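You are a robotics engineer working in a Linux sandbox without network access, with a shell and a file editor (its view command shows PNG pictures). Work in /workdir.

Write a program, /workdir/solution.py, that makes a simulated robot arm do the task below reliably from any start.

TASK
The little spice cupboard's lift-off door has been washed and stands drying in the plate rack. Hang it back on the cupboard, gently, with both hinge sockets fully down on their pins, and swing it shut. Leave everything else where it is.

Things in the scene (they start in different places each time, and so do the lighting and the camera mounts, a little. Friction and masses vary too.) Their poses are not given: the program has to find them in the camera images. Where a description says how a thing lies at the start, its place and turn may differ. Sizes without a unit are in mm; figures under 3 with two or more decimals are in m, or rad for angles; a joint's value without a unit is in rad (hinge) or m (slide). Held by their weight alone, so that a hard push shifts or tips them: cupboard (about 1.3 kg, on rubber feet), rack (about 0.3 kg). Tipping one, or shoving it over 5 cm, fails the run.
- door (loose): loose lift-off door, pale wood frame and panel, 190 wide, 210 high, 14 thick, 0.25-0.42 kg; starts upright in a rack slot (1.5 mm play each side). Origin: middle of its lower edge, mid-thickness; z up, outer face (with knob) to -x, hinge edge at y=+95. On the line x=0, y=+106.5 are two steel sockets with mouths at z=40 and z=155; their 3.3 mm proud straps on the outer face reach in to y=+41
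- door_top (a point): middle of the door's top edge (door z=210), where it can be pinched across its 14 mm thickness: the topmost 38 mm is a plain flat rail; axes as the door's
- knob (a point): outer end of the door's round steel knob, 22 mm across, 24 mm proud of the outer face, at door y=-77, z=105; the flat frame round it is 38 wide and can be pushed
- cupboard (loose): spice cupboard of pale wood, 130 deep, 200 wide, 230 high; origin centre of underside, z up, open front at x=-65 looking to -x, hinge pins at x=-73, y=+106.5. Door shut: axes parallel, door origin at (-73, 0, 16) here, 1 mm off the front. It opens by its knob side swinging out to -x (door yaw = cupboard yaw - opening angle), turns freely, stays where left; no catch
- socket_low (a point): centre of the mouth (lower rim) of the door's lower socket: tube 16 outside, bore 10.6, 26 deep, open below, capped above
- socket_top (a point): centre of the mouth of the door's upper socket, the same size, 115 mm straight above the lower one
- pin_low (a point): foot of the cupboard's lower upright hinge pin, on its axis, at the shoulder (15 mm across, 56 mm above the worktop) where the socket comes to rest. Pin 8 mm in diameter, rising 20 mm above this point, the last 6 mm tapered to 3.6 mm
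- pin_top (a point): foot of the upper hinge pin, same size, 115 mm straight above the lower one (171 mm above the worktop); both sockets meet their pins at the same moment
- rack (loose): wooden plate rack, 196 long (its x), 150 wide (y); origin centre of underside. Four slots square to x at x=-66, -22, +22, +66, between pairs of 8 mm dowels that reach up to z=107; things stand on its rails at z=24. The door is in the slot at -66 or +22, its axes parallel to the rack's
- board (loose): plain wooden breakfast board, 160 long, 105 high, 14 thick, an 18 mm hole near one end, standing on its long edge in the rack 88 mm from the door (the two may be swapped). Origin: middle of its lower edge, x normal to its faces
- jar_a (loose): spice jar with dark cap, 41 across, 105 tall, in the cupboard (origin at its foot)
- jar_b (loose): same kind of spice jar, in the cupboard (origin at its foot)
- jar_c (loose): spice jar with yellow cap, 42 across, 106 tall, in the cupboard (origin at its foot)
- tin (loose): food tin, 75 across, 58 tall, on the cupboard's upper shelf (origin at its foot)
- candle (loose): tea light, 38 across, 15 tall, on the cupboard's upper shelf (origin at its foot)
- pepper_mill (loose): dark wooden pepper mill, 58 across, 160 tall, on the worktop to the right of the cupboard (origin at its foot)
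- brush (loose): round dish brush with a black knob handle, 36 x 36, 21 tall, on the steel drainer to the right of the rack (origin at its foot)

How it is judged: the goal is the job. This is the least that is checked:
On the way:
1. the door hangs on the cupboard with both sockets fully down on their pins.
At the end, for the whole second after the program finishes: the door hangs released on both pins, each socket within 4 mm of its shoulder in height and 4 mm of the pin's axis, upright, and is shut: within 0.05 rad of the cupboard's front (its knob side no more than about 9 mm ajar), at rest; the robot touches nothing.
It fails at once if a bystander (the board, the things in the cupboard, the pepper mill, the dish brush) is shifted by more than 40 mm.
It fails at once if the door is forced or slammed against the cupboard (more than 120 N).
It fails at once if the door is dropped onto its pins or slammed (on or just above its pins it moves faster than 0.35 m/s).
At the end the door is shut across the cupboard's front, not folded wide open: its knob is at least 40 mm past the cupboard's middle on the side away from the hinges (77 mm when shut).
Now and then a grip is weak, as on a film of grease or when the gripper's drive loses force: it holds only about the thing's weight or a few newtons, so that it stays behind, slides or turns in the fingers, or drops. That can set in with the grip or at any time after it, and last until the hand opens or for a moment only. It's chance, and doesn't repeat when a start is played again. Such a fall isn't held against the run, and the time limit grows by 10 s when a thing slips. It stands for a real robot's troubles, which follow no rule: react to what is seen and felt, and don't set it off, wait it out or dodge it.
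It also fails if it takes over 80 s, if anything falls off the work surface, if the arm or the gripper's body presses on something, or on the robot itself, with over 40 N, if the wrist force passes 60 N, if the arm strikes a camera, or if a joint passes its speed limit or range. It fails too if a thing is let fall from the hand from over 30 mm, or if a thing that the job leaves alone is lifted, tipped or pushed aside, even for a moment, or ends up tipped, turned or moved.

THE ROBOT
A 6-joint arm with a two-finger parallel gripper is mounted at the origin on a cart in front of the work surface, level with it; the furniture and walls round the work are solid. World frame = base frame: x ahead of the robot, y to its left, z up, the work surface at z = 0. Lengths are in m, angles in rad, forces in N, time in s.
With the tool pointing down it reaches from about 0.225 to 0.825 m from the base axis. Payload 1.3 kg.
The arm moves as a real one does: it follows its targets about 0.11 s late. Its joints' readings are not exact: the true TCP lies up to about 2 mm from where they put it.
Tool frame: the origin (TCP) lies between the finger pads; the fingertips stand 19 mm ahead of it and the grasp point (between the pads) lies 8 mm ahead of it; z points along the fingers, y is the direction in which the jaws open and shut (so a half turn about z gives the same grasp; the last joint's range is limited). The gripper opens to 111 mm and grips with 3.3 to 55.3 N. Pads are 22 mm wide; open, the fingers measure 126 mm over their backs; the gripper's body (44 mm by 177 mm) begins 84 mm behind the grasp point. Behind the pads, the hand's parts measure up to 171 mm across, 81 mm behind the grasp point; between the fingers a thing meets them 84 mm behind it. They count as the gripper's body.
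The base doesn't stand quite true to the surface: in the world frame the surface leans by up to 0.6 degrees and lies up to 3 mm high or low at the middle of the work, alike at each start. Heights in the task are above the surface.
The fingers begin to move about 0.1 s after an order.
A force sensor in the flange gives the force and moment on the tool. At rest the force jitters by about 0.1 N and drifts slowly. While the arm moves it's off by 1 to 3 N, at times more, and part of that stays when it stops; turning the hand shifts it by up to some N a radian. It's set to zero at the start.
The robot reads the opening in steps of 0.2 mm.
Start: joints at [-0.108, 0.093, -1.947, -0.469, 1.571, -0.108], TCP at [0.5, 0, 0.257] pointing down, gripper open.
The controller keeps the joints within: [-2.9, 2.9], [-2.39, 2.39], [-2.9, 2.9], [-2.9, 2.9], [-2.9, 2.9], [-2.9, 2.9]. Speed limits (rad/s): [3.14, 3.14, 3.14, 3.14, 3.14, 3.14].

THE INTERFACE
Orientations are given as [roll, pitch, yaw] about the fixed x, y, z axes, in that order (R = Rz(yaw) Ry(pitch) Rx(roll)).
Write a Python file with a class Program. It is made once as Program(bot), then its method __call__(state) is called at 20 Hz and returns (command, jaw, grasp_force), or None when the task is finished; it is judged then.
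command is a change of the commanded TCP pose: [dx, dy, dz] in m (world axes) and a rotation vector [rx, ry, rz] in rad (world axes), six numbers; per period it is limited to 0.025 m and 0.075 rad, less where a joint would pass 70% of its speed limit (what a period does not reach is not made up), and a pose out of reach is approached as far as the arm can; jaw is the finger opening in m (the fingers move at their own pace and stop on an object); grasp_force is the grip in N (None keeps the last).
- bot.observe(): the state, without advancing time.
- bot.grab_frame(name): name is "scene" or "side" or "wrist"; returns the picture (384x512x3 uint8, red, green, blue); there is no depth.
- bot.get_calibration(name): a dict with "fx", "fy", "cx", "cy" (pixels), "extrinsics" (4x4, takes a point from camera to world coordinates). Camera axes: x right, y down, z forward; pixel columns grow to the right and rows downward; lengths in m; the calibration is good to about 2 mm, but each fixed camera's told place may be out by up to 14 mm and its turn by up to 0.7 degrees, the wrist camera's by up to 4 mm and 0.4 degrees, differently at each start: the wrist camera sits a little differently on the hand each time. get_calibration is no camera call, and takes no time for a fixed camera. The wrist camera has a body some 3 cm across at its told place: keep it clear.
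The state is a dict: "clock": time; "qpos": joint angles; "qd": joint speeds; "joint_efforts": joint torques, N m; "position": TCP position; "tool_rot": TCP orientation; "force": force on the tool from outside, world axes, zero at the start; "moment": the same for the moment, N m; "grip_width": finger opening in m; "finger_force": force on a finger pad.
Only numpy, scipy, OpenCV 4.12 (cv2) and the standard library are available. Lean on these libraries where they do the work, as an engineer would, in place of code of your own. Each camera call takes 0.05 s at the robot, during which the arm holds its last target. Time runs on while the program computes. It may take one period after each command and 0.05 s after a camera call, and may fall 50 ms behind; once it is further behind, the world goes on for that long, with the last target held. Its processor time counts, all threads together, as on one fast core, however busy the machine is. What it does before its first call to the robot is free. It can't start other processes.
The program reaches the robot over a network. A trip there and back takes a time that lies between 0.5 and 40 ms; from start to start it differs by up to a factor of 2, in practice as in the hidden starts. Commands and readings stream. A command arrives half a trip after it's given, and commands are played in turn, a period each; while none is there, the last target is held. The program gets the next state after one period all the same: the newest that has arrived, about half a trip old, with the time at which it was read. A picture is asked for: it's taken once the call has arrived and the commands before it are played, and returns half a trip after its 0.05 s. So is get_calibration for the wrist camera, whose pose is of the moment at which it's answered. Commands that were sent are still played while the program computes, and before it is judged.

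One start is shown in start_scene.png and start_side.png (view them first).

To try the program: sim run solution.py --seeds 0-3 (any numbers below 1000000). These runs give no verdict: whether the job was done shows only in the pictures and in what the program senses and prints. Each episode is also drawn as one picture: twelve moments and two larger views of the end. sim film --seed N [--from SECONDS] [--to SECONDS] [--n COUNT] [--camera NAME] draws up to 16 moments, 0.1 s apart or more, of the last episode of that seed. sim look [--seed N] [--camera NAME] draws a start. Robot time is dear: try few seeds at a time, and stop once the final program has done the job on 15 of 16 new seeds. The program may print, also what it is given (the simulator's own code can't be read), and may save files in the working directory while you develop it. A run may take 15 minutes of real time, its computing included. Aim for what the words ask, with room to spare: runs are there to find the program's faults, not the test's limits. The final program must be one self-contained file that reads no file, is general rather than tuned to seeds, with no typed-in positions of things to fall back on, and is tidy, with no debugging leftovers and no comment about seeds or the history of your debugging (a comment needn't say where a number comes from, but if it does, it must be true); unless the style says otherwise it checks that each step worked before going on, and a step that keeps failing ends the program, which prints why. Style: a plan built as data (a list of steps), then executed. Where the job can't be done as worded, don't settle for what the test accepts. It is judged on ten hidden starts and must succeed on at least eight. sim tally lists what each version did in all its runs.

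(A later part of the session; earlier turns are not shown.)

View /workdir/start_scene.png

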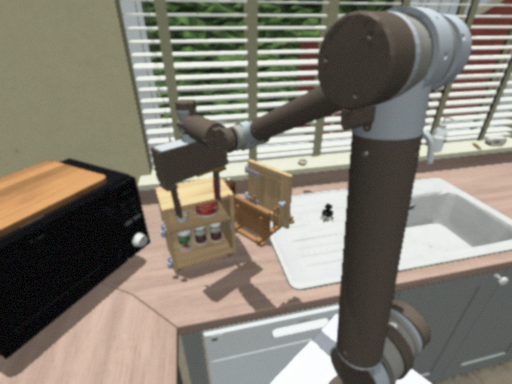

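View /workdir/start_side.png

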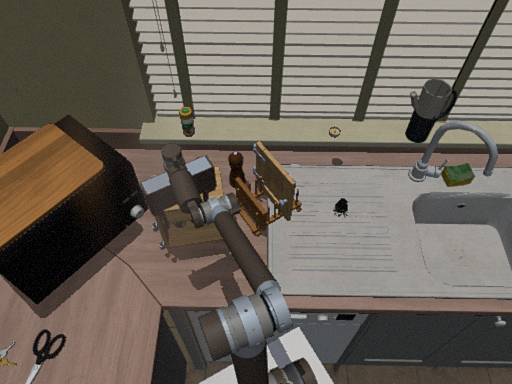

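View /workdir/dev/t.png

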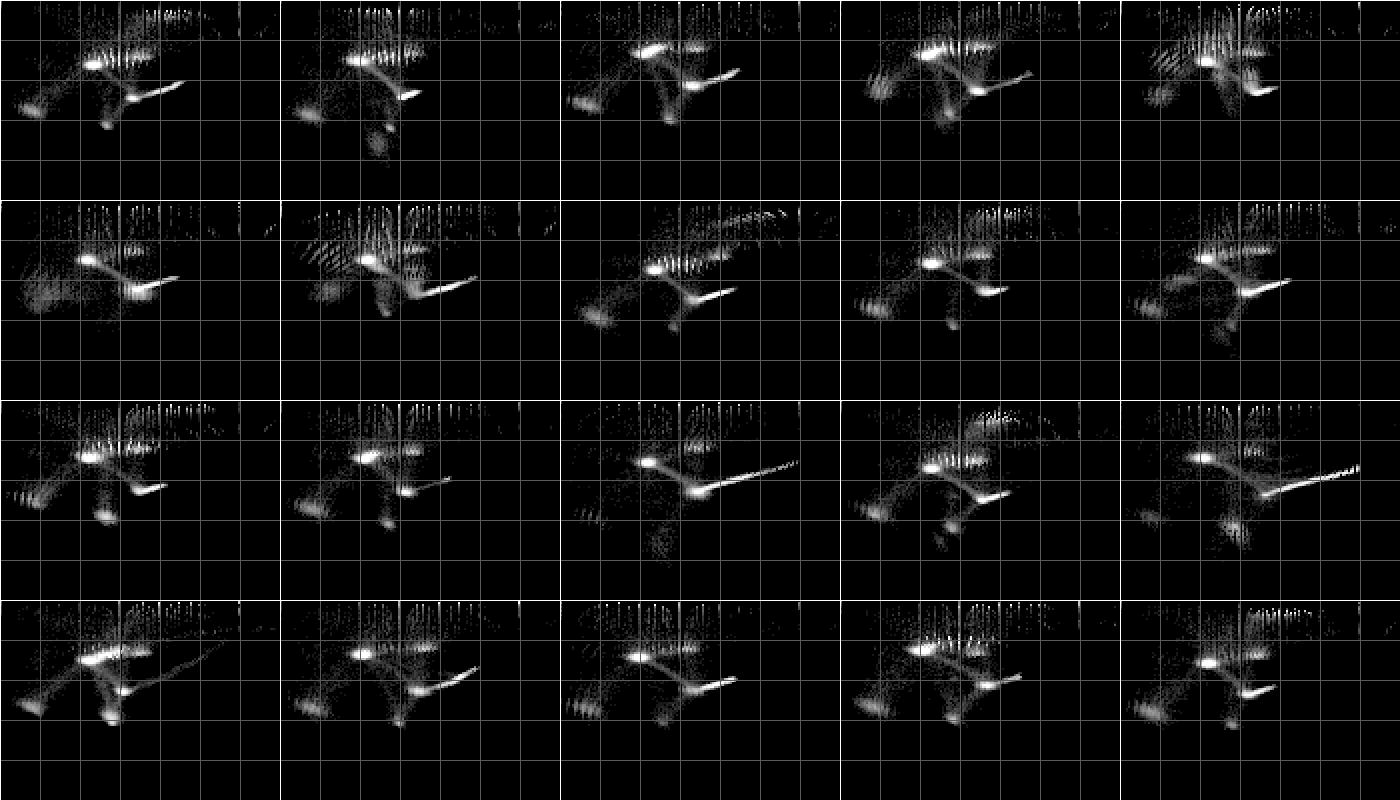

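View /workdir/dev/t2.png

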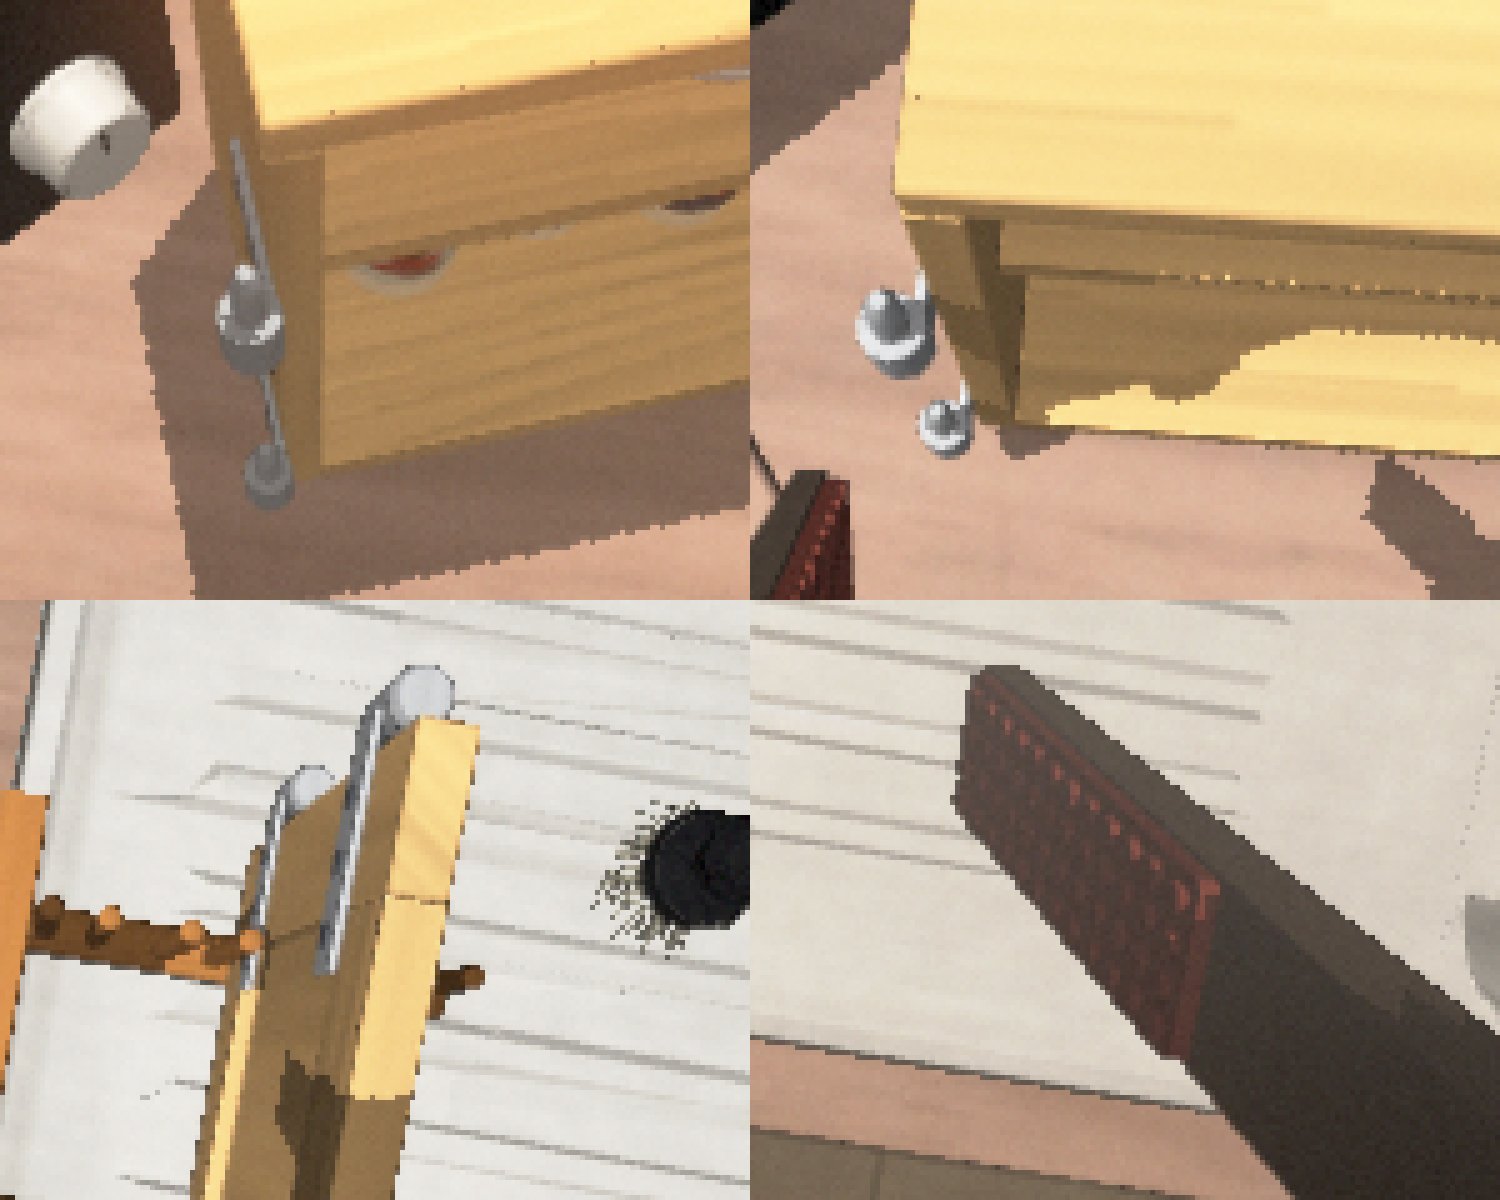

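```bash
cd /workdir; cat > dev/vis.py <<'E'
import cv2
import numpy as np
from scipy.optimize import differential_evolution
from scipy.spatial.transform import Rotation
from scipy.special import expit

cv2.setNumThreads(1)

MM = 1e-3
DEG = np.pi / 180

# ---------------------------------------------------------------- geometry


def pose(position=(0, 0, 0), turn=(0, 0, 0)):
    """4x4 pose from a position and a rotation vector."""
    T = np.eye(4)
    T[:3, :3] = Rotation.from_rotvec(turn).as_matrix()
    T[:3, 3] = position
    return T


def shift(x=0.0, y=0.0, z=0.0):
    return pose((x, y, z))


def spin(angle):
    return pose(turn=(0, 0, angle))


def inv(T):
    return np.linalg.inv(T)


def apply(T, points):
    return np.asarray(points) @ T[:3, :3].T + T[:3, 3]


def rotvec(R):
    return Rotation.from_matrix(R[:3, :3]).as_rotvec()


def local_offset(A, B):
    """Position and rotation vector of pose B in the frame of pose A."""
    D = inv(A) @ B
    return np.r_[D[:3, 3], rotvec(D)]


def world_offset(A, B):
    """Move and turn, in world axes, that take pose A to pose B."""
    return np.r_[B[:3, 3] - A[:3, 3], rotvec(B[:3, :3] @ A[:3, :3].T)]


def displaced(T, offset):
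    """Pose T moved and turned about its own origin, in world axes."""
    out = pose(T[:3, 3] + offset[:3], offset[3:])
    out[:3, :3] = out[:3, :3] @ T[:3, :3]
    return out


def yaw_of(T):
    return np.arctan2(T[1, 0], T[0, 0])


class Prism:
    """Convex prism along z, with sample points on its edges to look for in pictures."""

    def __init__(self, outline, z0, z1, material=None, where=None):
        outline = np.asarray(outline, float)
        n = len(outline)
        low, high = (np.c_[outline, np.full(n, z)] for z in (z0, z1))
        sides = np.cross(np.roll(low, -1, 0) - low, (0, 0, 1))
        sides /= np.linalg.norm(sides, axis=1)[:, None]
        self.normals = np.vstack([sides, (0, 0, -1), (0, 0, 1)])
        self.offsets = np.r_[(sides * low).sum(1), -z0, z1]
        self.corners = np.vstack([low, high])
        self.material = material
        if material is None:
            return
        samples = []
        for i in range(n):
            j = (i + 1) % n
            for a, b, faces in ((high[i], high[j], (i, n + 1)), (low[i], low[j], (i, n)),
                                (low[j], high[j], (i, j))):
                length = np.linalg.norm(b - a)
                count = max(1, round(length / (4 * MM)))
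                samples += [np.r_[a + (b - a) * (k + 0.5) / count, (b - a) / length, faces]
                            for k in range(count)]
        samples = np.array(samples)
        if where is not None:
            samples = samples[where(*samples[:, :3].T)]
        self.points, self.tangents = samples[:, :3], samples[:, 3:6]
        self.faces = samples[:, 6:].astype(int)

    def edges_seen_from(self, eye):
        """Points, tangents and inward directions of the outline and of the top face's rim."""
        normals = self.normals[self.faces]
        facing = np.einsum("nkj,nj->nk", normals, eye - self.points) > 0
        outline = facing[:, 0] != facing[:, 1]
        rim = facing.all(1) & (self.faces[:, 1] == len(self.normals) - 1) & (self.material == "wood")
        inward = -np.where((facing[:, 0] & outline)[:, None], normals[:, 1], normals[:, 0])
        seen = outline | rim
        return self.points[seen], self.tangents[seen], inward[seen], rim[seen]

    def hides(self, eye, points, margin):
        """Whether the prism, grown by the margin, lies between the eye and each point."""
        rate = (points - eye) @ self.normals.T
        at = (self.offsets + margin - self.normals @ eye) / np.where(rate == 0, 1e-12, rate)
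        enter = np.where(rate < 0, at, 0).max(1)
        leave = np.where(rate >= 0, at, 1).min(1)
        return enter < np.minimum(leave, 1)


def box(x, y, z, **kwargs):
    """Box from its extents in mm."""
    outline = [(x[0], y[0]), (x[1], y[0]), (x[1], y[1]), (x[0], y[1])]
    return Prism(np.array(outline) * MM, z[0] * MM, z[1] * MM, **kwargs)


def cylinder(x, y, radius, z, **kwargs):
    """Upright cylinder from sizes in mm."""
    a = np.arange(24) * 15 * DEG
    outline = np.c_[x + radius * np.cos(a), y + radius * np.sin(a)]
    return Prism(outline * MM, z[0] * MM, z[1] * MM, **kwargs)


CUPBOARD = [box((-65, 65), (-100, 100), (0, 229.5), material="wood", where=lambda x, y, z: z > 0.01)]
CUPBOARD += [cylinder(-73, 106.5, 7.5, (z - 12, z), material="steel",
                      where=lambda x, y, z: x < -0.069) for z in (56, 171)]
DOOR = [box((-7, 7), (-95, 95), (0, 209.7), material="wood")]
DOOR += [cylinder(0, 106.5, 8, (z, z + 28), material="steel",
                  where=lambda x, y, z: y > 0.105) for z in (40, 155)]
DOOR += [box((-10.3, -7), (41, 104), (z + 2, z + 26)) for z in (40, 155)]
DOOR += [box((-31, -7), (-88, -66), (94, 116))]


def hand_model(width):
    """Pads, fingers and body of the gripper in the tool frame."""
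    half = width / 2 / MM
    parts = [box((-24, 24), (-90, 90), (-120, -74))]
    for side in (-1, 1):
        def span(a, b):
            return sorted((side * (half + a), side * (half + b)))
        parts.append(box((-11, 11), span(0, 7.5), (-19, 19), material="pad",
                         where=lambda x, y, z: (abs(y) < width / 2 + 1e-6) & (z > -0.017) & (x < 0.0105)))
        parts.append(box((-13, 13), span(2, 20), (-75, -25)))
    return parts


# ---------------------------------------------------------------- vision


class View:
    """A wrist picture, with the pose and opening of the hand that took it."""

    def __init__(self, image, calibration, tool, width):
        self.focal = np.array([calibration["fx"], calibration["fy"]])
        self.centre = np.array([calibration["cx"], calibration["cy"]])
        self.tool, self.hand = tool, hand_model(width)
        self.rgb = image.astype(np.float32)
        r, g, b = cv2.split(np.log(cv2.GaussianBlur(self.rgb, (3, 3), 0.6) + 4))
        red, yellow = r - g, g - b
        self.material = {
            "wood": expit((yellow - 0.28) / 0.025) * expit((0.32 - red) / 0.015) * expit((g - 3.2) / 0.1),
            "steel": expit((0.11 - np.maximum(red, yellow)) / 0.02) * expit((g - 3.6) / 0.1),
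            "pad": expit((red - 0.33) / 0.04) * expit((0.25 - yellow) / 0.04),
        }

    def project(self, points):
        return points[..., :2] / np.maximum(points[..., 2:], 1e-3) * self.focal + self.centre

    def in_frame(self, pixels, border=4):
        size = np.array(self.rgb.shape[1::-1])
        return ((pixels > border) & (pixels < size - 1 - border)).all(-1)

    def find_edges(self, pixels, normals, rim, material, reach):
        """Distance along each outward normal to the best edge of the material, and its quality."""
        across = np.arange(-reach - 3, reach + 3.25, 0.5)
        along = np.arange(-1, 2) * (1.0 if material == "steel" else 1.5)
        grid = (pixels[:, None, None] + across[:, None, None] * normals[:, None, None]
                + along[:, None] * (normals[:, ::-1] * (1, -1))[:, None, None])
        flat = grid.reshape(len(pixels), -1, 2).astype(np.float32)

        def profile(image):
            values = cv2.remap(image, flat, None, cv2.INTER_LINEAR, borderMode=cv2.BORDER_REPLICATE)
            return values.reshape(*grid.shape[:3], -1).mean(2)

        rgb, made_of = profile(self.rgb), profile(self.material[material])[..., 0]
        slope = np.zeros_like(made_of)
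        slope[:, 1:-1] = np.linalg.norm(rgb[:, 2:] - rgb[:, :-2], axis=2)
        light = rgb.mean(2)
        inner, outer, middle = np.s_[:, 3:-9], np.s_[:, 9:-3], np.s_[:, 6:-6]
        contrast = slope[middle] / (np.maximum(light[inner], light[outer]) + 20)
        beyond = np.maximum(1 - made_of[outer], 0.15 * (material == "steel"))
        beyond = np.where(rim[:, None], light[inner] > light[outer], beyond)
        quality = np.minimum(contrast, 0.25 + 0.1 * contrast) * made_of[inner] * beyond
        best = (quality * np.exp(-0.5 * (across[6:-6] / reach) ** 2)).argmax(1)
        rows = np.arange(len(pixels))
        window = best[:, None] + 6 + np.arange(-3, 4)
        weight = slope[rows[:, None], window] ** 2 + 1e-9
        return (weight * across[window]).sum(1) / weight.sum(1), quality[rows, best]


class Estimate:
    """A pose being fitted, tied to its first value by a spread (mm, degrees; its own axes)."""

    def __init__(self, T, spread_mm, spread_deg):
        self.T, self.prior = T.copy(), T.copy()
        self.spread = np.r_[np.broadcast_to(spread_mm, 3) * MM, np.broadcast_to(spread_deg, 3) * DEG]


class Sighting:
    """A view and the things in it; each thing is (model, estimate, whether it moves with the hand)."""

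    def __init__(self, view, mount, things):
        self.view, self.mount = view, mount
        self.arm = Estimate(view.tool, 0.5, 0.08)
        self.things = things + [(view.hand, None, True)]
        self.matches, self.expected = [], {}

    def chain(self, estimate, in_hand):
        """Camera-from-model pose, and each estimate it depends on with its frame and sign."""
        T = inv(self.mount.T)
        links = [(self.mount, np.eye(4), -1)]
        if not in_hand:
            links.append((self.arm, T, -1))
            T = T @ inv(self.arm.T)
        if estimate is not None:
            T = T @ estimate.T
            links.append((estimate, T, 1))
        return T, links

    def match(self, reach):
        """Pair the visible edge points of the models with edges in the picture."""
        view = self.view
        frames = [self.chain(estimate, in_hand)[0] for _, estimate, in_hand in self.things]
        solids = [(solid, inv(T)) for (model, _, _), T in zip(self.things, frames) for solid in model]
        self.matches, self.expected = [], {}
        for (model, estimate, in_hand), T in zip(self.things, frames):
            for solid in (s for s in model if s.material):
                points, tangents, inward, rim = solid.edges_seen_from(inv(T)[:3, 3])
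                seen = apply(T, points)
                pixels = view.project(seen)
                keep = view.in_frame(pixels) & (seen[:, 2] > 0.03)
                for other, back in solids:
                    if other is not solid:
                        keep &= ~other.hides(back[:3, 3], apply(back, seen), 1.5 * MM)
                if not keep.any():
                    continue
                points, pixels, rim = points[keep], pixels[keep], rim[keep]
                along, inside = (view.project(apply(T, points + 1e-4 * d[keep])) - pixels
                                 for d in (tangents, inward))
                normals = along[:, ::-1] * (1, -1) / (np.linalg.norm(along, axis=1)[:, None] + 1e-12)
                normals *= np.where((normals * inside).sum(1) > 0, -1, 1)[:, None]
                distance, quality = view.find_edges(pixels, normals, rim, solid.material, reach)
                good = quality > 0.05
                self.expected[estimate] = self.expected.get(estimate, 0) + len(points)
                edge = (pixels * normals).sum(1) + distance
                self.matches.append((estimate, in_hand, points[good], normals[good], edge[good]))

    def residuals(self):
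        """For each matched solid: its estimate, the pixel errors and their derivatives."""
        view = self.view
        for estimate, in_hand, points, normals, edge in self.matches:
            T, links = self.chain(estimate, in_hand)
            seen = apply(T, points)
            error = (view.project(seen) * normals).sum(1) - edge
            scaled = normals * view.focal / seen[:, 2:]
            gradient = np.c_[scaled, -(scaled * seen[:, :2]).sum(1) / seen[:, 2]]
            derivatives = []
            for link, frame, sign in links:
                g = gradient @ frame[:3, :3]
                derivatives.append((link, sign * np.c_[g, np.cross(apply(inv(frame), seen), g)]))
            yield estimate, error, derivatives

    def agreement(self, estimate):
        """Share of a thing's visible edge points that were found where the estimate puts them."""
        found = sum((abs(error) < 1.2).sum() for e, error, _ in self.residuals() if e is estimate)
        return found / max(self.expected.get(estimate, 0), 20)


def fit(sightings, free, reaches):
    """Adjust the free estimates so that the models' edges lie on the pictures' edges."""
    slot = {e: slice(6 * i, 6 * i + 6) for i, e in enumerate(free)}
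    stiffness = np.concatenate([e.spread for e in free]) ** -2
    for reach in reaches:
        for sighting in sightings:
            sighting.match(reach)
        for scale in (reach / 2, reach / 3, reach / 4, reach / 5):
            hessian = np.diag(stiffness)
            slope = stiffness * np.concatenate([local_offset(e.prior, e.T) for e in free])
            for sighting in sightings:
                for _, error, derivatives in sighting.residuals():
                    jacobian = np.zeros((len(error), len(slope)))
                    for link, block in derivatives:
                        if link in slot:
                            jacobian[:, slot[link]] = block
                    weighted = jacobian.T / (1 + (error / max(scale, 0.6)) ** 2)
                    hessian += weighted @ jacobian
                    slope += weighted @ error
            step = -np.linalg.solve(hessian, slope)
            for e in free:
                e.T = e.T @ pose(*step[slot[e]].reshape(2, 3))


def search(view, camera, solid, height, yaws, votes):
    """Upright pose at the given height whose outline collects most votes; erases those it took."""
    world_to_camera = inv(camera)
    cover = np.zeros(votes.shape, np.uint8)
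    zoom = votes.shape[0] / view.rgb.shape[0]

    def draw(x):
        c, s = np.cos(x[2]), np.sin(x[2])
        T = np.array([[c, -s, 0, x[0]], [s, c, 0, x[1]], [0, 0, 1, height], [0, 0, 0, 1]])
        pixels = (view.project(apply(world_to_camera @ T, solid.corners)) + 0.5) * zoom - 0.5
        cover[:] = 0
        cv2.fillConvexPoly(cover, cv2.convexHull(np.int32(pixels * 16)), 1, shift=4)
        return T

    def cost(x):
        draw(x)
        return -cv2.mean(votes, cover)[0] * cv2.countNonZero(cover)

    x, y = camera[:2, 3]
    bounds = [(x - 0.3, x + 0.3), (y - 0.4, y + 0.4), yaws]
    best = differential_evolution(cost, bounds, popsize=25, maxiter=45, tol=0.003, polish=False,
                                  init="sobol", seed=0)
    T = draw(best.x)
    share = cv2.mean(np.float32(votes > 0), cover)[0]
    votes[cover > 0] = np.minimum(votes[cover > 0], 0)
    return T, share
E
cat > dev/draw.py <<'E'
import numpy as np, cv2
def overlay(s,z=3):
    import sys
    im=cv2.resize(s.view.rgb.astype(np.uint8)[...,::-1],None,fx=z,fy=z,interpolation=cv2.INTER_CUBIC).copy()
    for (e,ih,pts,n,edge),(e2,err,_) in zip(s.matches,s.residuals()):
        T=s.chain(e,ih)[0]; px=s.view.project(pts@T[:3,:3].T+T[:3,3])
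        for p,nn,r in zip(px,n,err):
            a=(p+.5)*z-.5; b=(p-nn*r+.5)*z-.5
            cv2.line(im,tuple(np.int32(a+.5)),tuple(np.int32(b+.5)),(0,0,255),1)
            cv2.circle(im,tuple(np.int32(a+.5)),1,(255,0,0) if abs(r)<1.2 else (0,0,255),-1)
    return im
E
cat > dev/t1.py <<'E'
import sys,pickle,time; sys.path.insert(0,'dev')
from vis import *; from draw import overlay
np.set_printoptions(precision=2,suppress=True,linewidth=200)
def tool(st):
    T=np.eye(4);T[:3,:3]=Rotation.from_euler('xyz',st['tool_rot']).as_matrix();T[:3,3]=st['position'];return T
def show(n,T): print(n,T[:3,3]*1000,Rotation.from_matrix(T[:3,:3]).as_euler('ZYX',degrees=True))
for f in 'ab':
    S,L=pickle.load(open(f'dev/{f}.pkl','rb'));W=[s for s in S if s[0]=='wrist'][1:]
    V=[View(im,cal,tool(st),st['grip_width']) for c,im,cal,st in W]
    mount=Estimate(inv(V[0].tool)@W[0][2]['extrinsics'],2.5,.25)
    t=time.time()
    votes=cv2.resize(V[0].material['wood'],None,fx=.5,fy=.5,interpolation=cv2.INTER_AREA)-.5
    cv2.imwrite(f'dev/m{f}.png',V[0].material['wood']*255)
    C,sh=search(V[0],V[0].tool@mount.T,CUPBOARD[0],0,(-np.pi/2,np.pi/2),votes);show('C',C);print(sh)
    D,sh=search(V[0],V[0].tool@mount.T,DOOR[0],.024,(-np.pi,0),votes);show('D',D);print(sh,time.time()-t)
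    c=Estimate(C,(30,30,2.5),(.4,.4,10));d=Estimate(D,(30,30,3),(.4,1,10))
    SS=[Sighting(v,mount,[(CUPBOARD,c,False),(DOOR,d,False)]) for v in V]
    fit(SS[:1],[mount,c,d],(12,8,5,3));show('C',c.T);show('D',d.T)
    fit(SS,[mount,c,d]+[s.arm for s in SS],(8,5,3,3));show('C',c.T);show('D',d.T);print(time.time()-t)
    k=np.r_[[1000]*3,[57.3]*3]
    print('mount',local_offset(mount.prior,mount.T)*k)
    for s in SS:
        print(local_offset(s.arm.prior,s.arm.T)*k,[round(s.agreement(e),2) for e in (c,d,None)],[(len(r),round(float(np.median(r)),2)) for _,r,_ in s.residuals() if len(r)])
    I=[overlay(s,2) for s in SS]
    cv2.imwrite(f'dev/t{f}.png',np.vstack([np.hstack(I[:2]),np.hstack(I[2:])]))
E
python3 dev/t1.py
```

```text
C [628.45 -15.72   0.  ] [-8.53  0.    0.  ]
0.9819004524886878
D [ 513.94 -241.05   24.  ] [-105.69    0.      0.  ]
0.8120184899845917 0.6383311748504639
C [629.65 -18.03  -1.61] [-7.84  0.41  0.14]
D [ 514.56 -242.43   21.41] [-105.59    0.33   -0.33]
C [629.14 -18.87  -1.79] [-7.81  0.46  0.14]
D [ 514.4  -243.39   22.3 ] [-105.6     0.17   -0.4 ]
0.8985683917999268
mount [0.96 0.4  1.53 0.37 0.16 0.02]
[ 0.19  0.43 -0.32 -0.03  0.03 -0.  ] [np.float64(0.97), np.float64(0.94), np.float64(0.6)] [(274, 0.1), (19, -0.58), (19, -0.75), (206, 0.14), (10, 0.41), (10, 0.44), (15, -0.02), (3, 0.06)]
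[-0.11  1.39 -0.22 -0.13 -0.   -0.01] [np.float64(0.95), np.float64(0.92), np.float64(0.5)] [(157, 0.06), (17, -0.34), (255, 0.18), (6, -0.14), (17, 0.41), (15, 0.05)]
[ 0.33 -0.78  0.02  0.1   0.04 -0.04] [np.float64(0.94), np.float64(0.84), np.float64(1.0)] [(269, 0.0), (14, 0.68), (19, 0.32), (115, 0.02), (14, -0.24), (12, -0.12), (15, 0.02), (15, 0.05)]
[-0.45 -1.05  0.3   0.07 -0.03  0.01] [np.float64(0.96), np.float64(0.88), np.float64(1.0)] [(219, -0.01), (22, 0.12), (22, 0.01), (96, 0.05), (5, -0.18), (15, -0.01), (15, 0.06)]
C [553.05  11.17   0.  ] [-25.74   0.     0.  ]
0.965675057208238
D [ 401.57 -313.47   24.  ] [-120.44    0.      0.  ]
0.801530368244859 0.3907010555267334
C [554.77  13.94  -1.95] [-24.36   0.28  -0.  ]
D [ 404.16 -313.66   23.  ] [-119.58    0.     -0.29]
C [553.5   13.26  -1.53] [-24.1    0.45  -0.14]
D [ 404.82 -315.82   25.08] [-119.39   -0.27   -0.17]
0.6176130771636963
mount [-1.59 -0.55  0.07  0.36 -0.16 -0.3 ]
[ 0.25  0.6  -1.   -0.19  0.02 -0.01] [np.float64(0.97), np.float64(0.82), np.float64(0.97)] [(266, -0.07), (12, -0.05), (182, 0.05), (15, 0.02), (15, 0.18)]
[-0.06  1.29 -0.1  -0.22 -0.06 -0.04] [np.float64(0.99), np.float64(0.85), np.float64(1.0)] [(185, 0.1), (199, 0.21), (15, 0.01), (15, 0.15)]
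[ 0.48 -0.31  0.64  0.4   0.06  0.  ] [np.float64(0.98), np.float64(0.41), np.float64(0.97)] [(163, 0.13), (9, 0.54), (75, 1.48), (15, -0.01), (15, -0.0)]
[-0.66 -1.57  0.26  0.06  0.01 -0.01] [np.float64(0.98), 0.0, np.float64(1.0)] [(273, 0.01), (22, -0.01), (22, -0.33), (15, 0.04), (15, -0.07)]
[ WARN:0@0.513] global loadsave.cpp:1063 imwrite_ Unsupported depth image for selected encoder is fallbacked to CV_8U.
```

View /workdir/dev/ta.png

View /workdir/dev/tb.png

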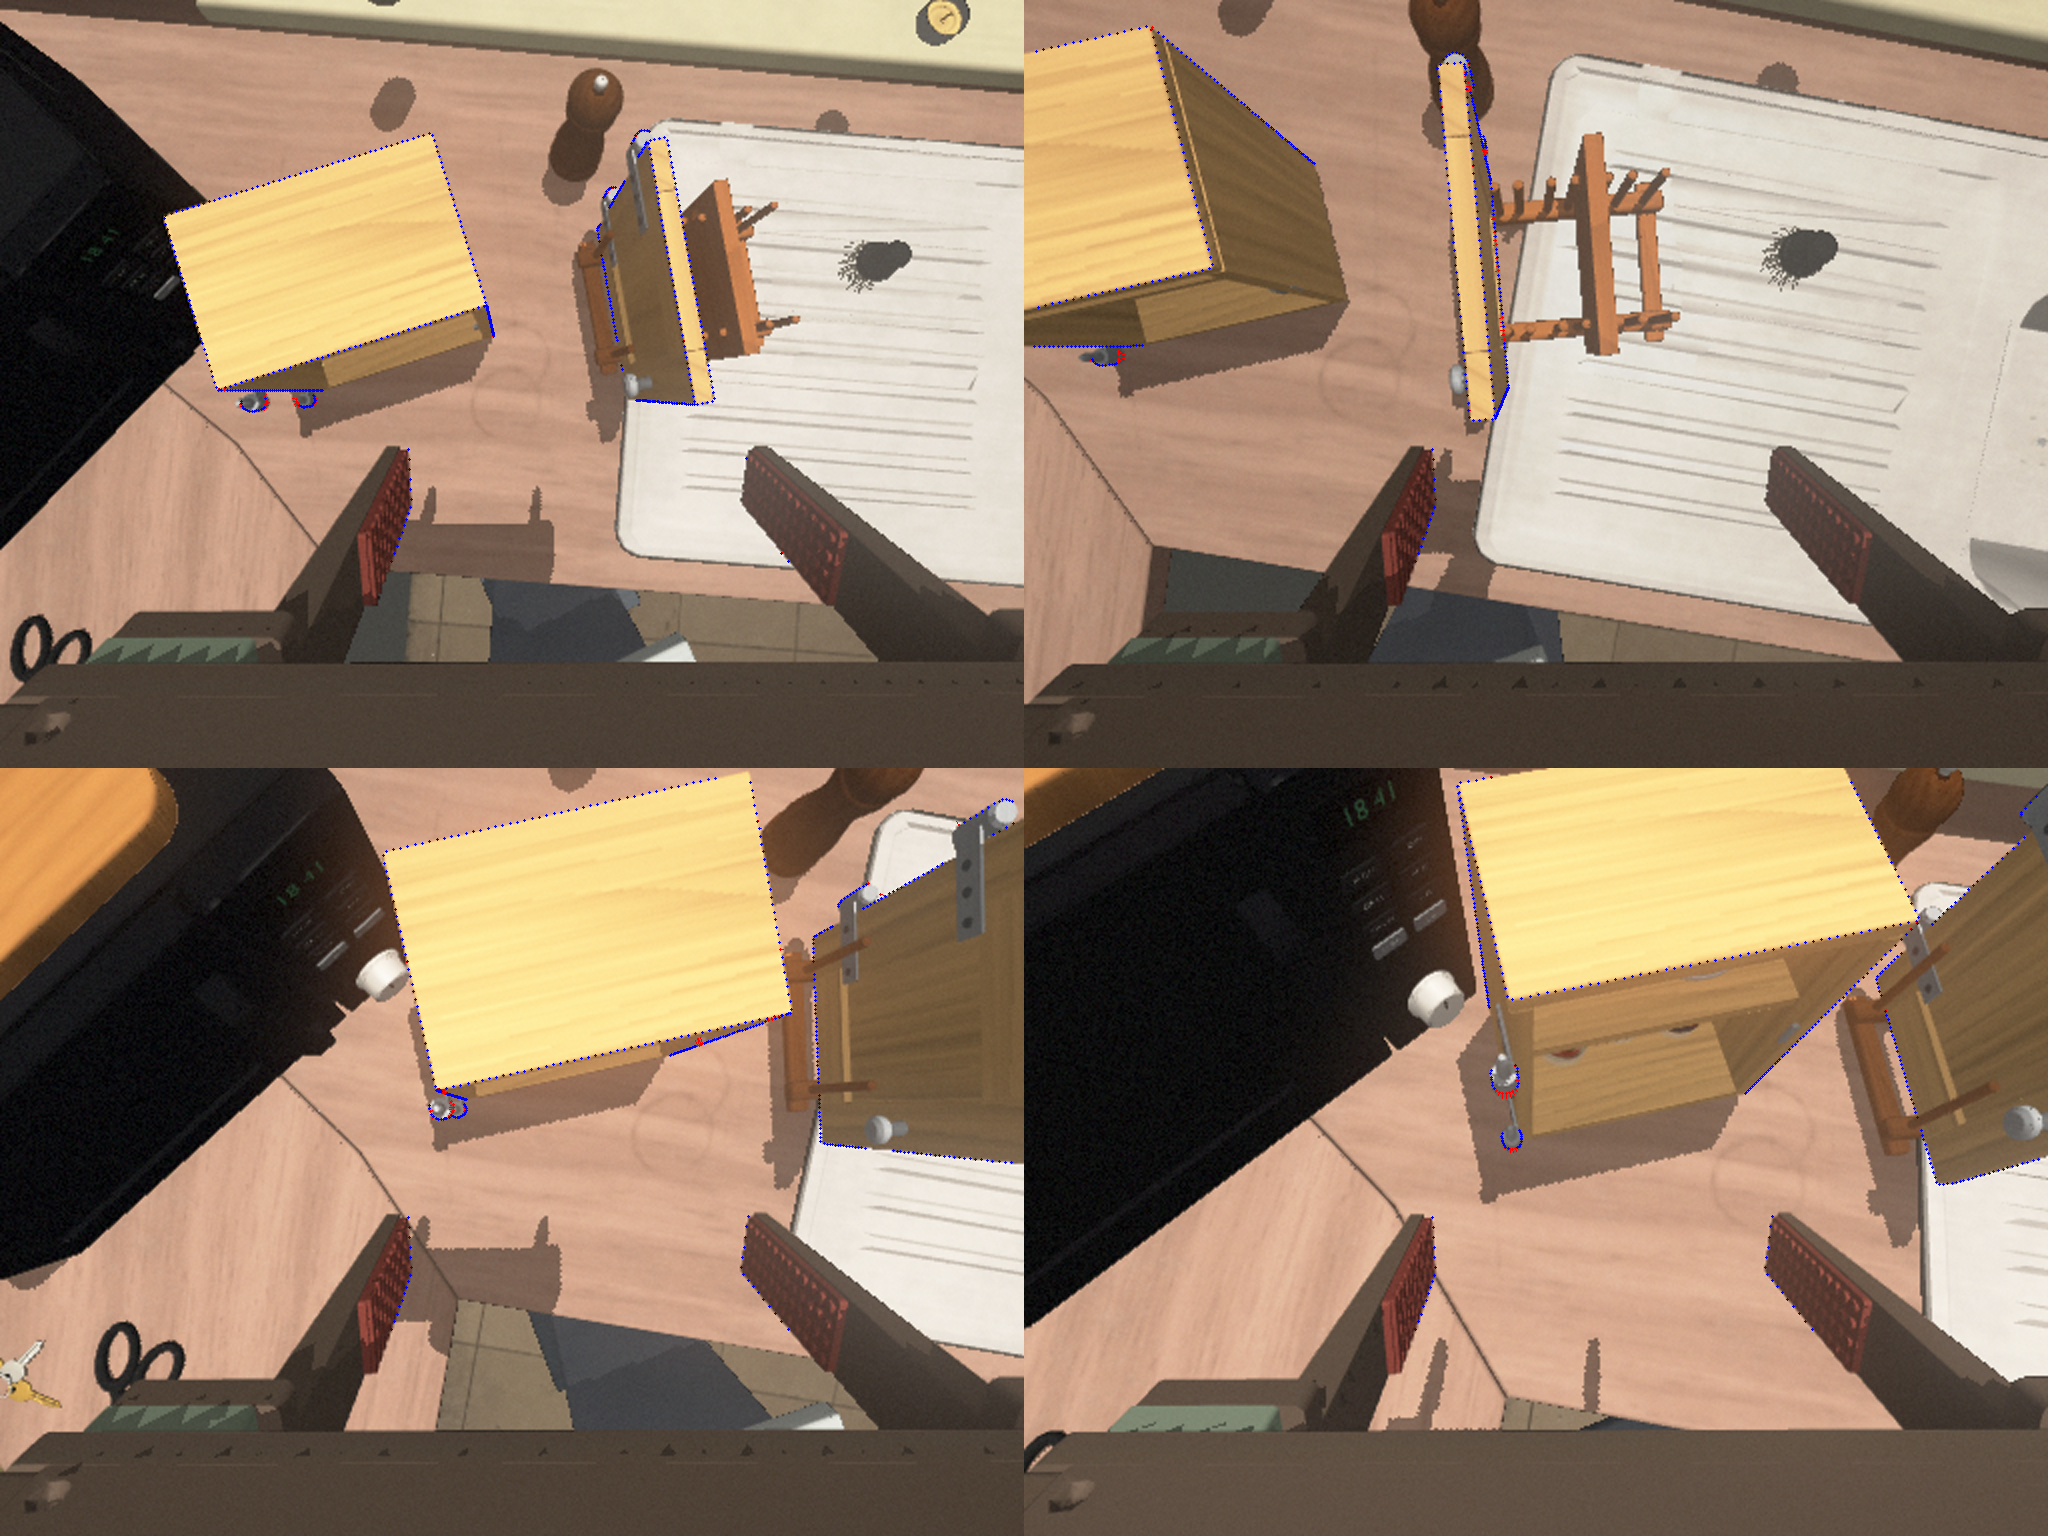

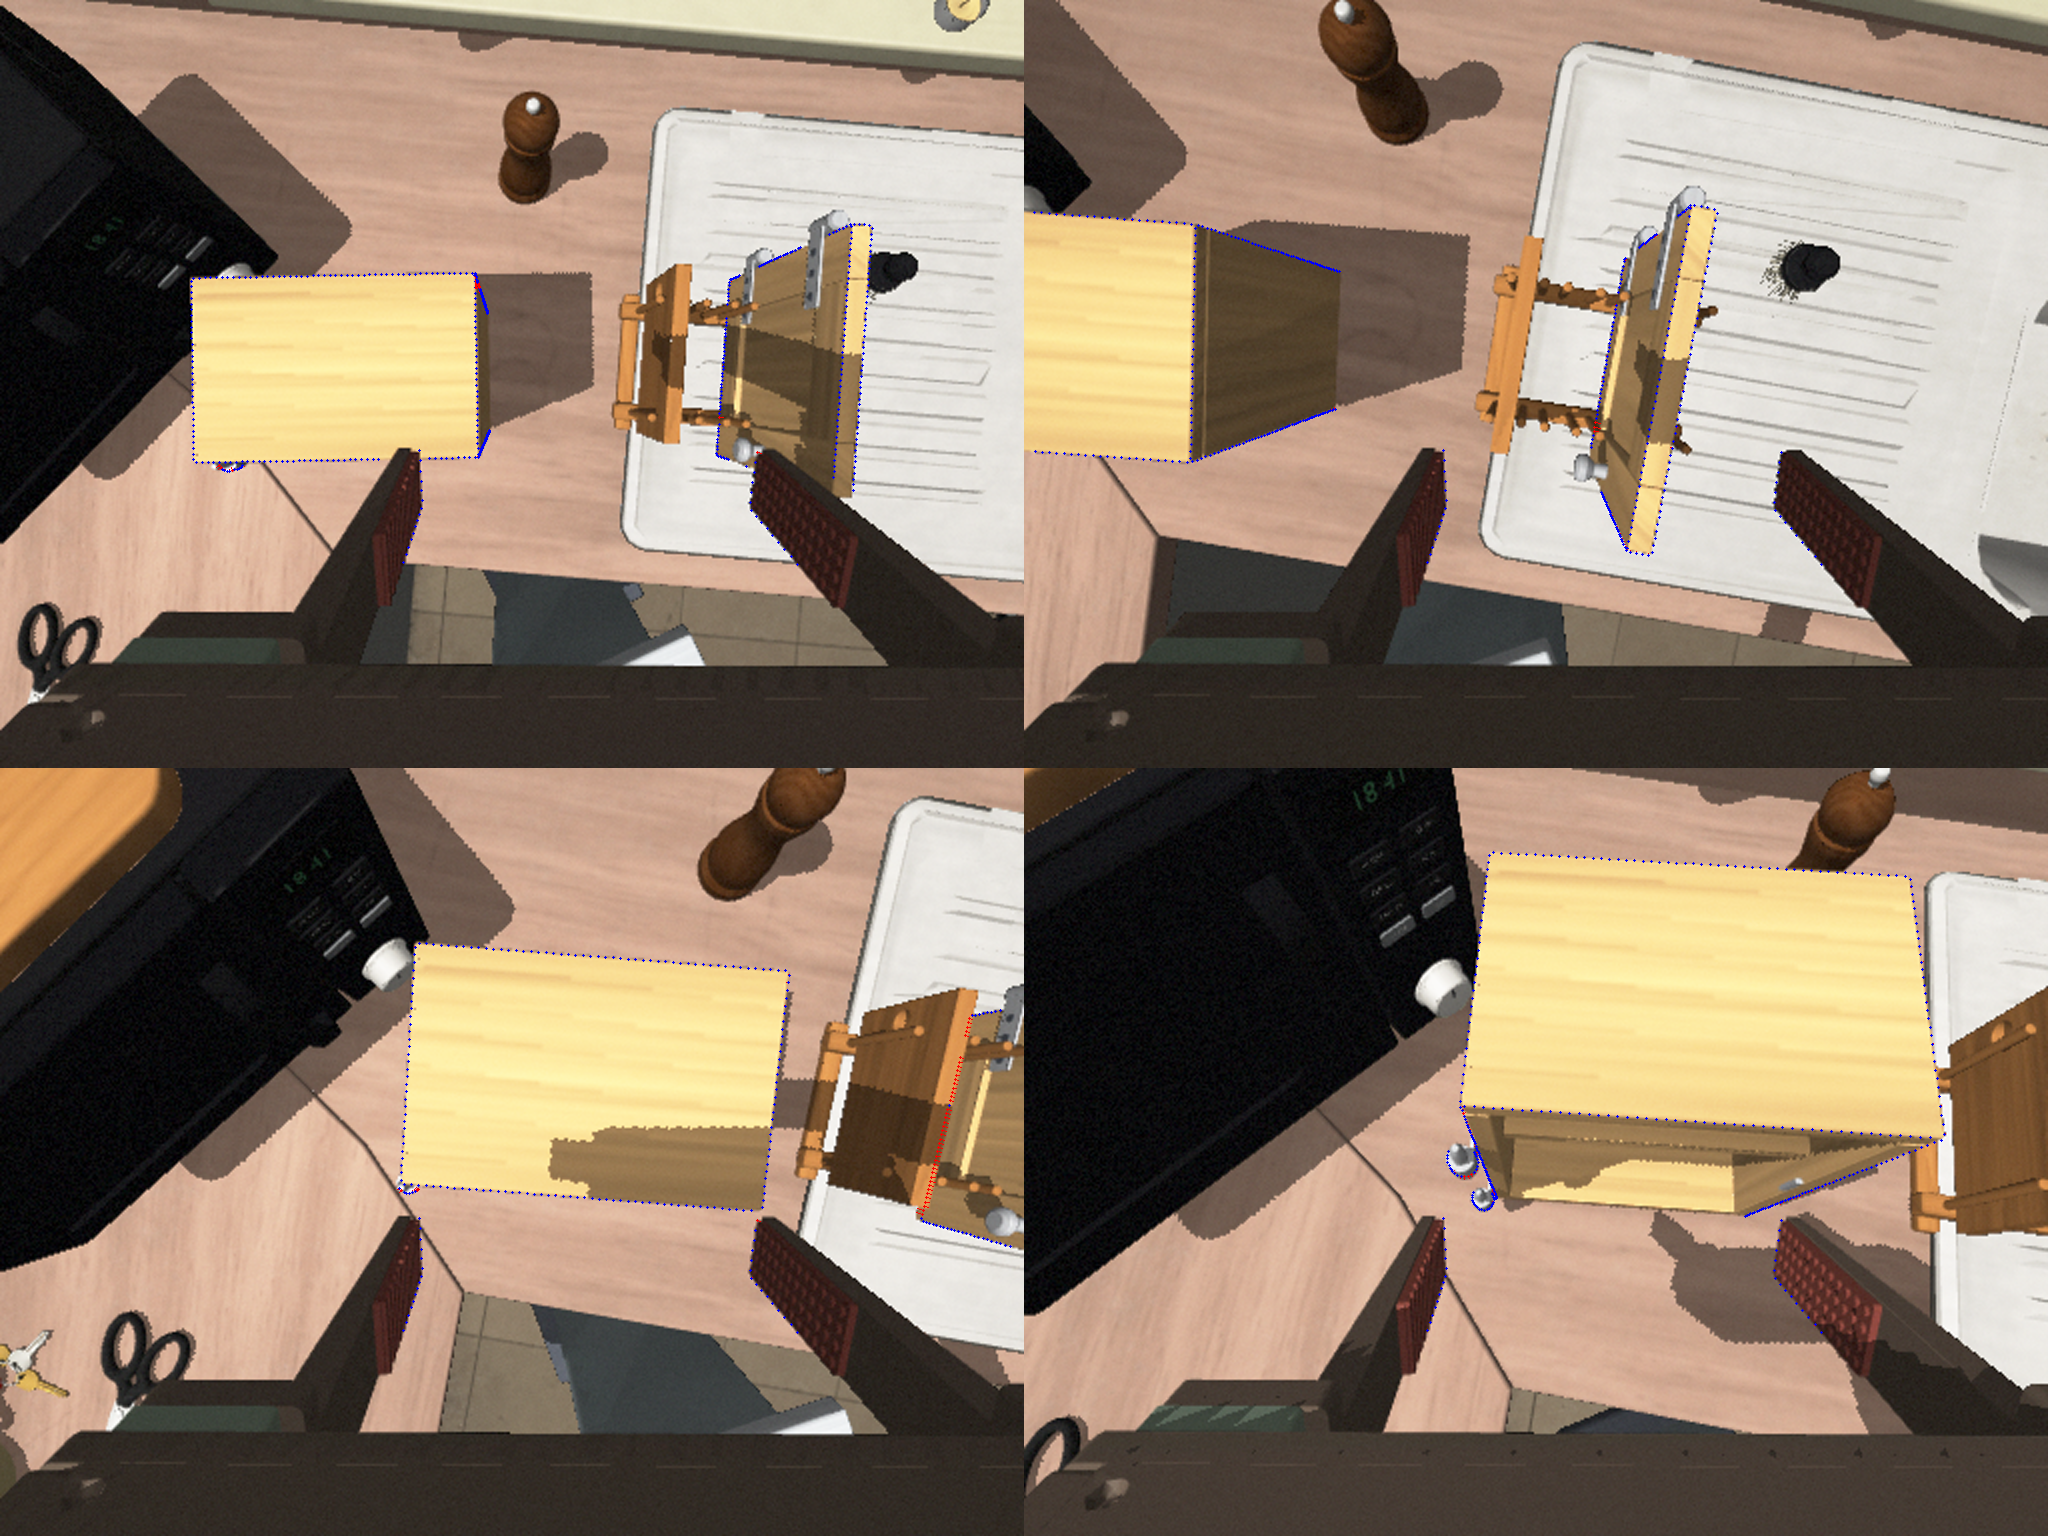

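```bash
cd /workdir; sed -i 's/(z - 12, z), material/(z - 16, z), material/; s/(0, 209.7), material="wood")/(0, 209.7), material="wood", where=lambda x, y, z: z > 0.001)/; s/expit((red - 0.33) \/ 0.04) \* expit((0.25 - yellow) \/ 0.04)/expit((red - yellow - 0.16) \/ 0.03) * expit((4.6 - g) \/ 0.1)/' dev/vis.py
cat > dev/t2.py <<'E'
import sys,pickle,time; sys.path.insert(0,'dev')
from vis import *; import vis
from scipy.optimize import minimize
np.set_printoptions(precision=2,suppress=True,linewidth=200)
def tool(st):
    T=np.eye(4);T[:3,:3]=Rotation.from_euler('xyz',st['tool_rot']).as_matrix();T[:3,3]=st['position'];return T
P=[0,0]
def project(self,p):
    x=p[...,:2]/np.maximum(p[...,2:],1e-3); r=np.minimum((x**2).sum(-1,keepdims=True),2)
    return x*(1+P[0]*r)*(1+P[1])*self.focal+self.centre
View.project=project
for f in 'ab':
    P[:]=0,0
    S,L=pickle.load(open(f'dev/{f}.pkl','rb'));W=[s for s in S if s[0]=='wrist'][1:]
    V=[View(im,cal,tool(st),st['grip_width']) for c,im,cal,st in W]
    mount=Estimate(inv(V[0].tool)@W[0][2]['extrinsics'],2.5,.25)
    votes=cv2.resize(V[0].material['wood'],None,fx=.5,fy=.5,interpolation=cv2.INTER_AREA)-.5
    C,sh=search(V[0],V[0].tool@mount.T,CUPBOARD[0],0,(-np.pi/2,np.pi/2),votes)
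    D,sh=search(V[0],V[0].tool@mount.T,DOOR[0],.024,(-np.pi,0),votes)
    c=Estimate(C,(30,30,2.5),(.4,.4,10));d=Estimate(D,(30,30,3),(.4,1,10))
    SS=[Sighting(v,mount,[(CUPBOARD,c,False),(DOOR,d,False)]) for v in V]
    fit(SS[:1],[mount,c,d],(12,8,5,3))
    free=[mount,c,d]+[s.arm for s in SS]
    fit(SS,free,(8,5,3,3))
    for s in SS: s.match=lambda r:None
    def cost(x):
        P[:]=x/100; fit(SS,free,(3,))
        return sum((.36*np.log1p((r/.6)**2)).sum() for s in SS for _,r,_ in s.residuals())+sum(((local_offset(e.prior,e.T)/e.spread)**2).sum() for e in free)
    k=np.r_[[1000]*3,[57.3]*3]
    def rep():
        print('mount',local_offset(mount.prior,mount.T)*k,local_offset(c.prior,c.T)*k,local_offset(d.prior,d.T)*k)
        for s in SS: print(local_offset(s.arm.prior,s.arm.T)*k,[(len(r),round(float(np.median(r)),2),round(float(np.std(r)),2)) for _,r,_ in s.residuals() if len(r)])
    print(cost(np.zeros(2)));rep()
    r=minimize(cost,[0,0],method='Nelder-Mead',options=dict(initial_simplex=[[0,0],[.5,0],[0,.5]],xatol=.02,fatol=.1));print(r.x,r.fun);rep()
E
python3 dev/t2.py
```

```text
151.16970467648218
mount [0.91 0.47 1.5  0.37 0.17 0.01] [ 1.04 -3.03 -1.69  0.12  0.47  0.73] [ 2.13  1.15 -1.96 -0.38  0.15  0.08]
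[ 0.19  0.38 -0.23 -0.02  0.03  0.01] [(274, 0.11, 0.21), (20, -0.13, 0.85), (20, -0.28, 0.42), (175, 0.13, 0.19), (10, 0.42, 0.28), (10, 0.41, 0.24), (15, -0.03, 0.23), (12, 0.06, 0.18)]
[-0.11  1.44 -0.22 -0.1  -0.01  0.02] [(157, 0.07, 0.17), (18, -0.36, 0.49), (208, 0.16, 0.38), (6, -0.1, 0.11), (17, 0.38, 0.24), (15, 0.04, 0.27), (10, 0.03, 0.15)]
[ 0.32 -0.81 -0.03  0.09  0.04 -0.04] [(269, 0.01, 0.53), (14, 0.7, 0.48), (20, 0.33, 0.93), (70, 0.04, 0.2), (14, -0.01, 0.83), (13, -0.33, 0.94), (15, 0.02, 0.26), (15, -0.02, 0.44)]
[-0.43 -1.03  0.26  0.04 -0.03 -0.02] [(219, -0.02, 0.2), (24, 0.17, 0.44), (24, 0.02, 0.76), (49, 0.04, 0.14), (5, -0.21, 0.39), (15, -0.04, 0.21), (15, -0.0, 0.13)]
[ 0.03 -0.59] 149.1687746103327
mount [ 0.87  0.41  2.55  0.35  0.18 -0.  ] [ 0.91 -2.99 -1.1   0.12  0.49  0.73] [ 2.15  1.04 -1.19 -0.4   0.15  0.09]
[ 0.11  0.34  0.05 -0.03  0.03  0.  ] [(274, 0.09, 0.21), (20, 0.01, 0.91), (20, -0.25, 0.43), (175, 0.14, 0.19), (10, 0.28, 0.26), (10, 0.36, 0.23), (15, -0.04, 0.23), (12, 0.07, 0.19)]
[-0.11  1.48 -0.33 -0.09 -0.01  0.01] [(157, 0.07, 0.17), (18, -0.31, 0.45), (208, 0.17, 0.38), (6, -0.1, 0.1), (17, 0.36, 0.22), (15, 0.04, 0.27), (10, 0.04, 0.16)]
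[ 0.26 -0.83 -0.12  0.09  0.03 -0.04] [(269, 0.02, 0.53), (14, 0.73, 0.48), (20, 0.34, 0.94), (70, 0.02, 0.2), (14, 0.0, 0.91), (13, -0.33, 0.96), (15, 0.02, 0.26), (15, -0.04, 0.44)]
[-0.32 -1.01  0.25  0.05 -0.01 -0.02] [(219, -0.01, 0.21), (24, 0.18, 0.41), (24, 0.03, 0.74), (49, 0.04, 0.15), (5, -0.25, 0.43), (15, -0.04, 0.22), (15, -0.01, 0.13)]
130.59962041613792
mount [-2.15 -0.67  0.27  0.34  0.03 -0.26] [-0.38  1.26 -1.33 -0.18  0.42  1.59] [ 0.71  3.78 -1.01 -0.28 -0.08  0.98]
[ 0.13  0.66 -0.38 -0.06  0.01  0.02] [(266, 0.08, 0.37), (13, 0.04, 0.97), (139, 0.09, 0.24), (15, 0.04, 0.15), (15, 0.14, 0.53)]
[-0.13  1.53 -0.23 -0.11 -0.04 -0.04] [(185, 0.12, 0.2), (156, 0.13, 0.21), (15, 0.03, 0.11), (15, 0.15, 0.25)]
[ 0.61 -0.9   0.23  0.08  0.04 -0.03] [(163, 0.01, 0.24), (11, 0.39, 0.89), (32, -0.07, 0.11), (15, 0.01, 0.36), (15, -0.01, 0.5)]
[-0.58 -1.28  0.14  0.09  0.02  0.01] [(274, 0.01, 0.37), (24, 0.15, 0.52), (24, -0.19, 0.41), (15, 0.03, 0.1), (15, -0.04, 0.51)]
[-0.07 -0.39] 129.78160316140702
mount [-2.19 -0.69  1.02  0.34  0.04 -0.27] [-0.4   1.24 -0.88 -0.19  0.42  1.59] [ 0.77  3.85 -0.37 -0.27 -0.1   1.  ]
[ 0.08  0.64 -0.17 -0.06  0.01  0.02] [(266, 0.07, 0.37), (13, 0.04, 0.99), (139, 0.08, 0.24), (15, 0.04, 0.15), (15, 0.13, 0.53)]
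[-0.13  1.56 -0.29 -0.11 -0.04 -0.04] [(185, 0.11, 0.2), (156, 0.14, 0.21), (15, 0.03, 0.11), (15, 0.13, 0.25)]
[ 0.56 -0.92  0.2   0.08  0.03 -0.03] [(163, 0.02, 0.24), (11, 0.4, 0.91), (32, -0.07, 0.12), (15, 0.01, 0.36), (15, -0.02, 0.5)]
[-0.49 -1.28  0.09  0.09  0.04  0.01] [(274, 0.01, 0.38), (24, 0.14, 0.52), (24, -0.19, 0.41), (15, 0.03, 0.1), (15, -0.03, 0.51)]
```

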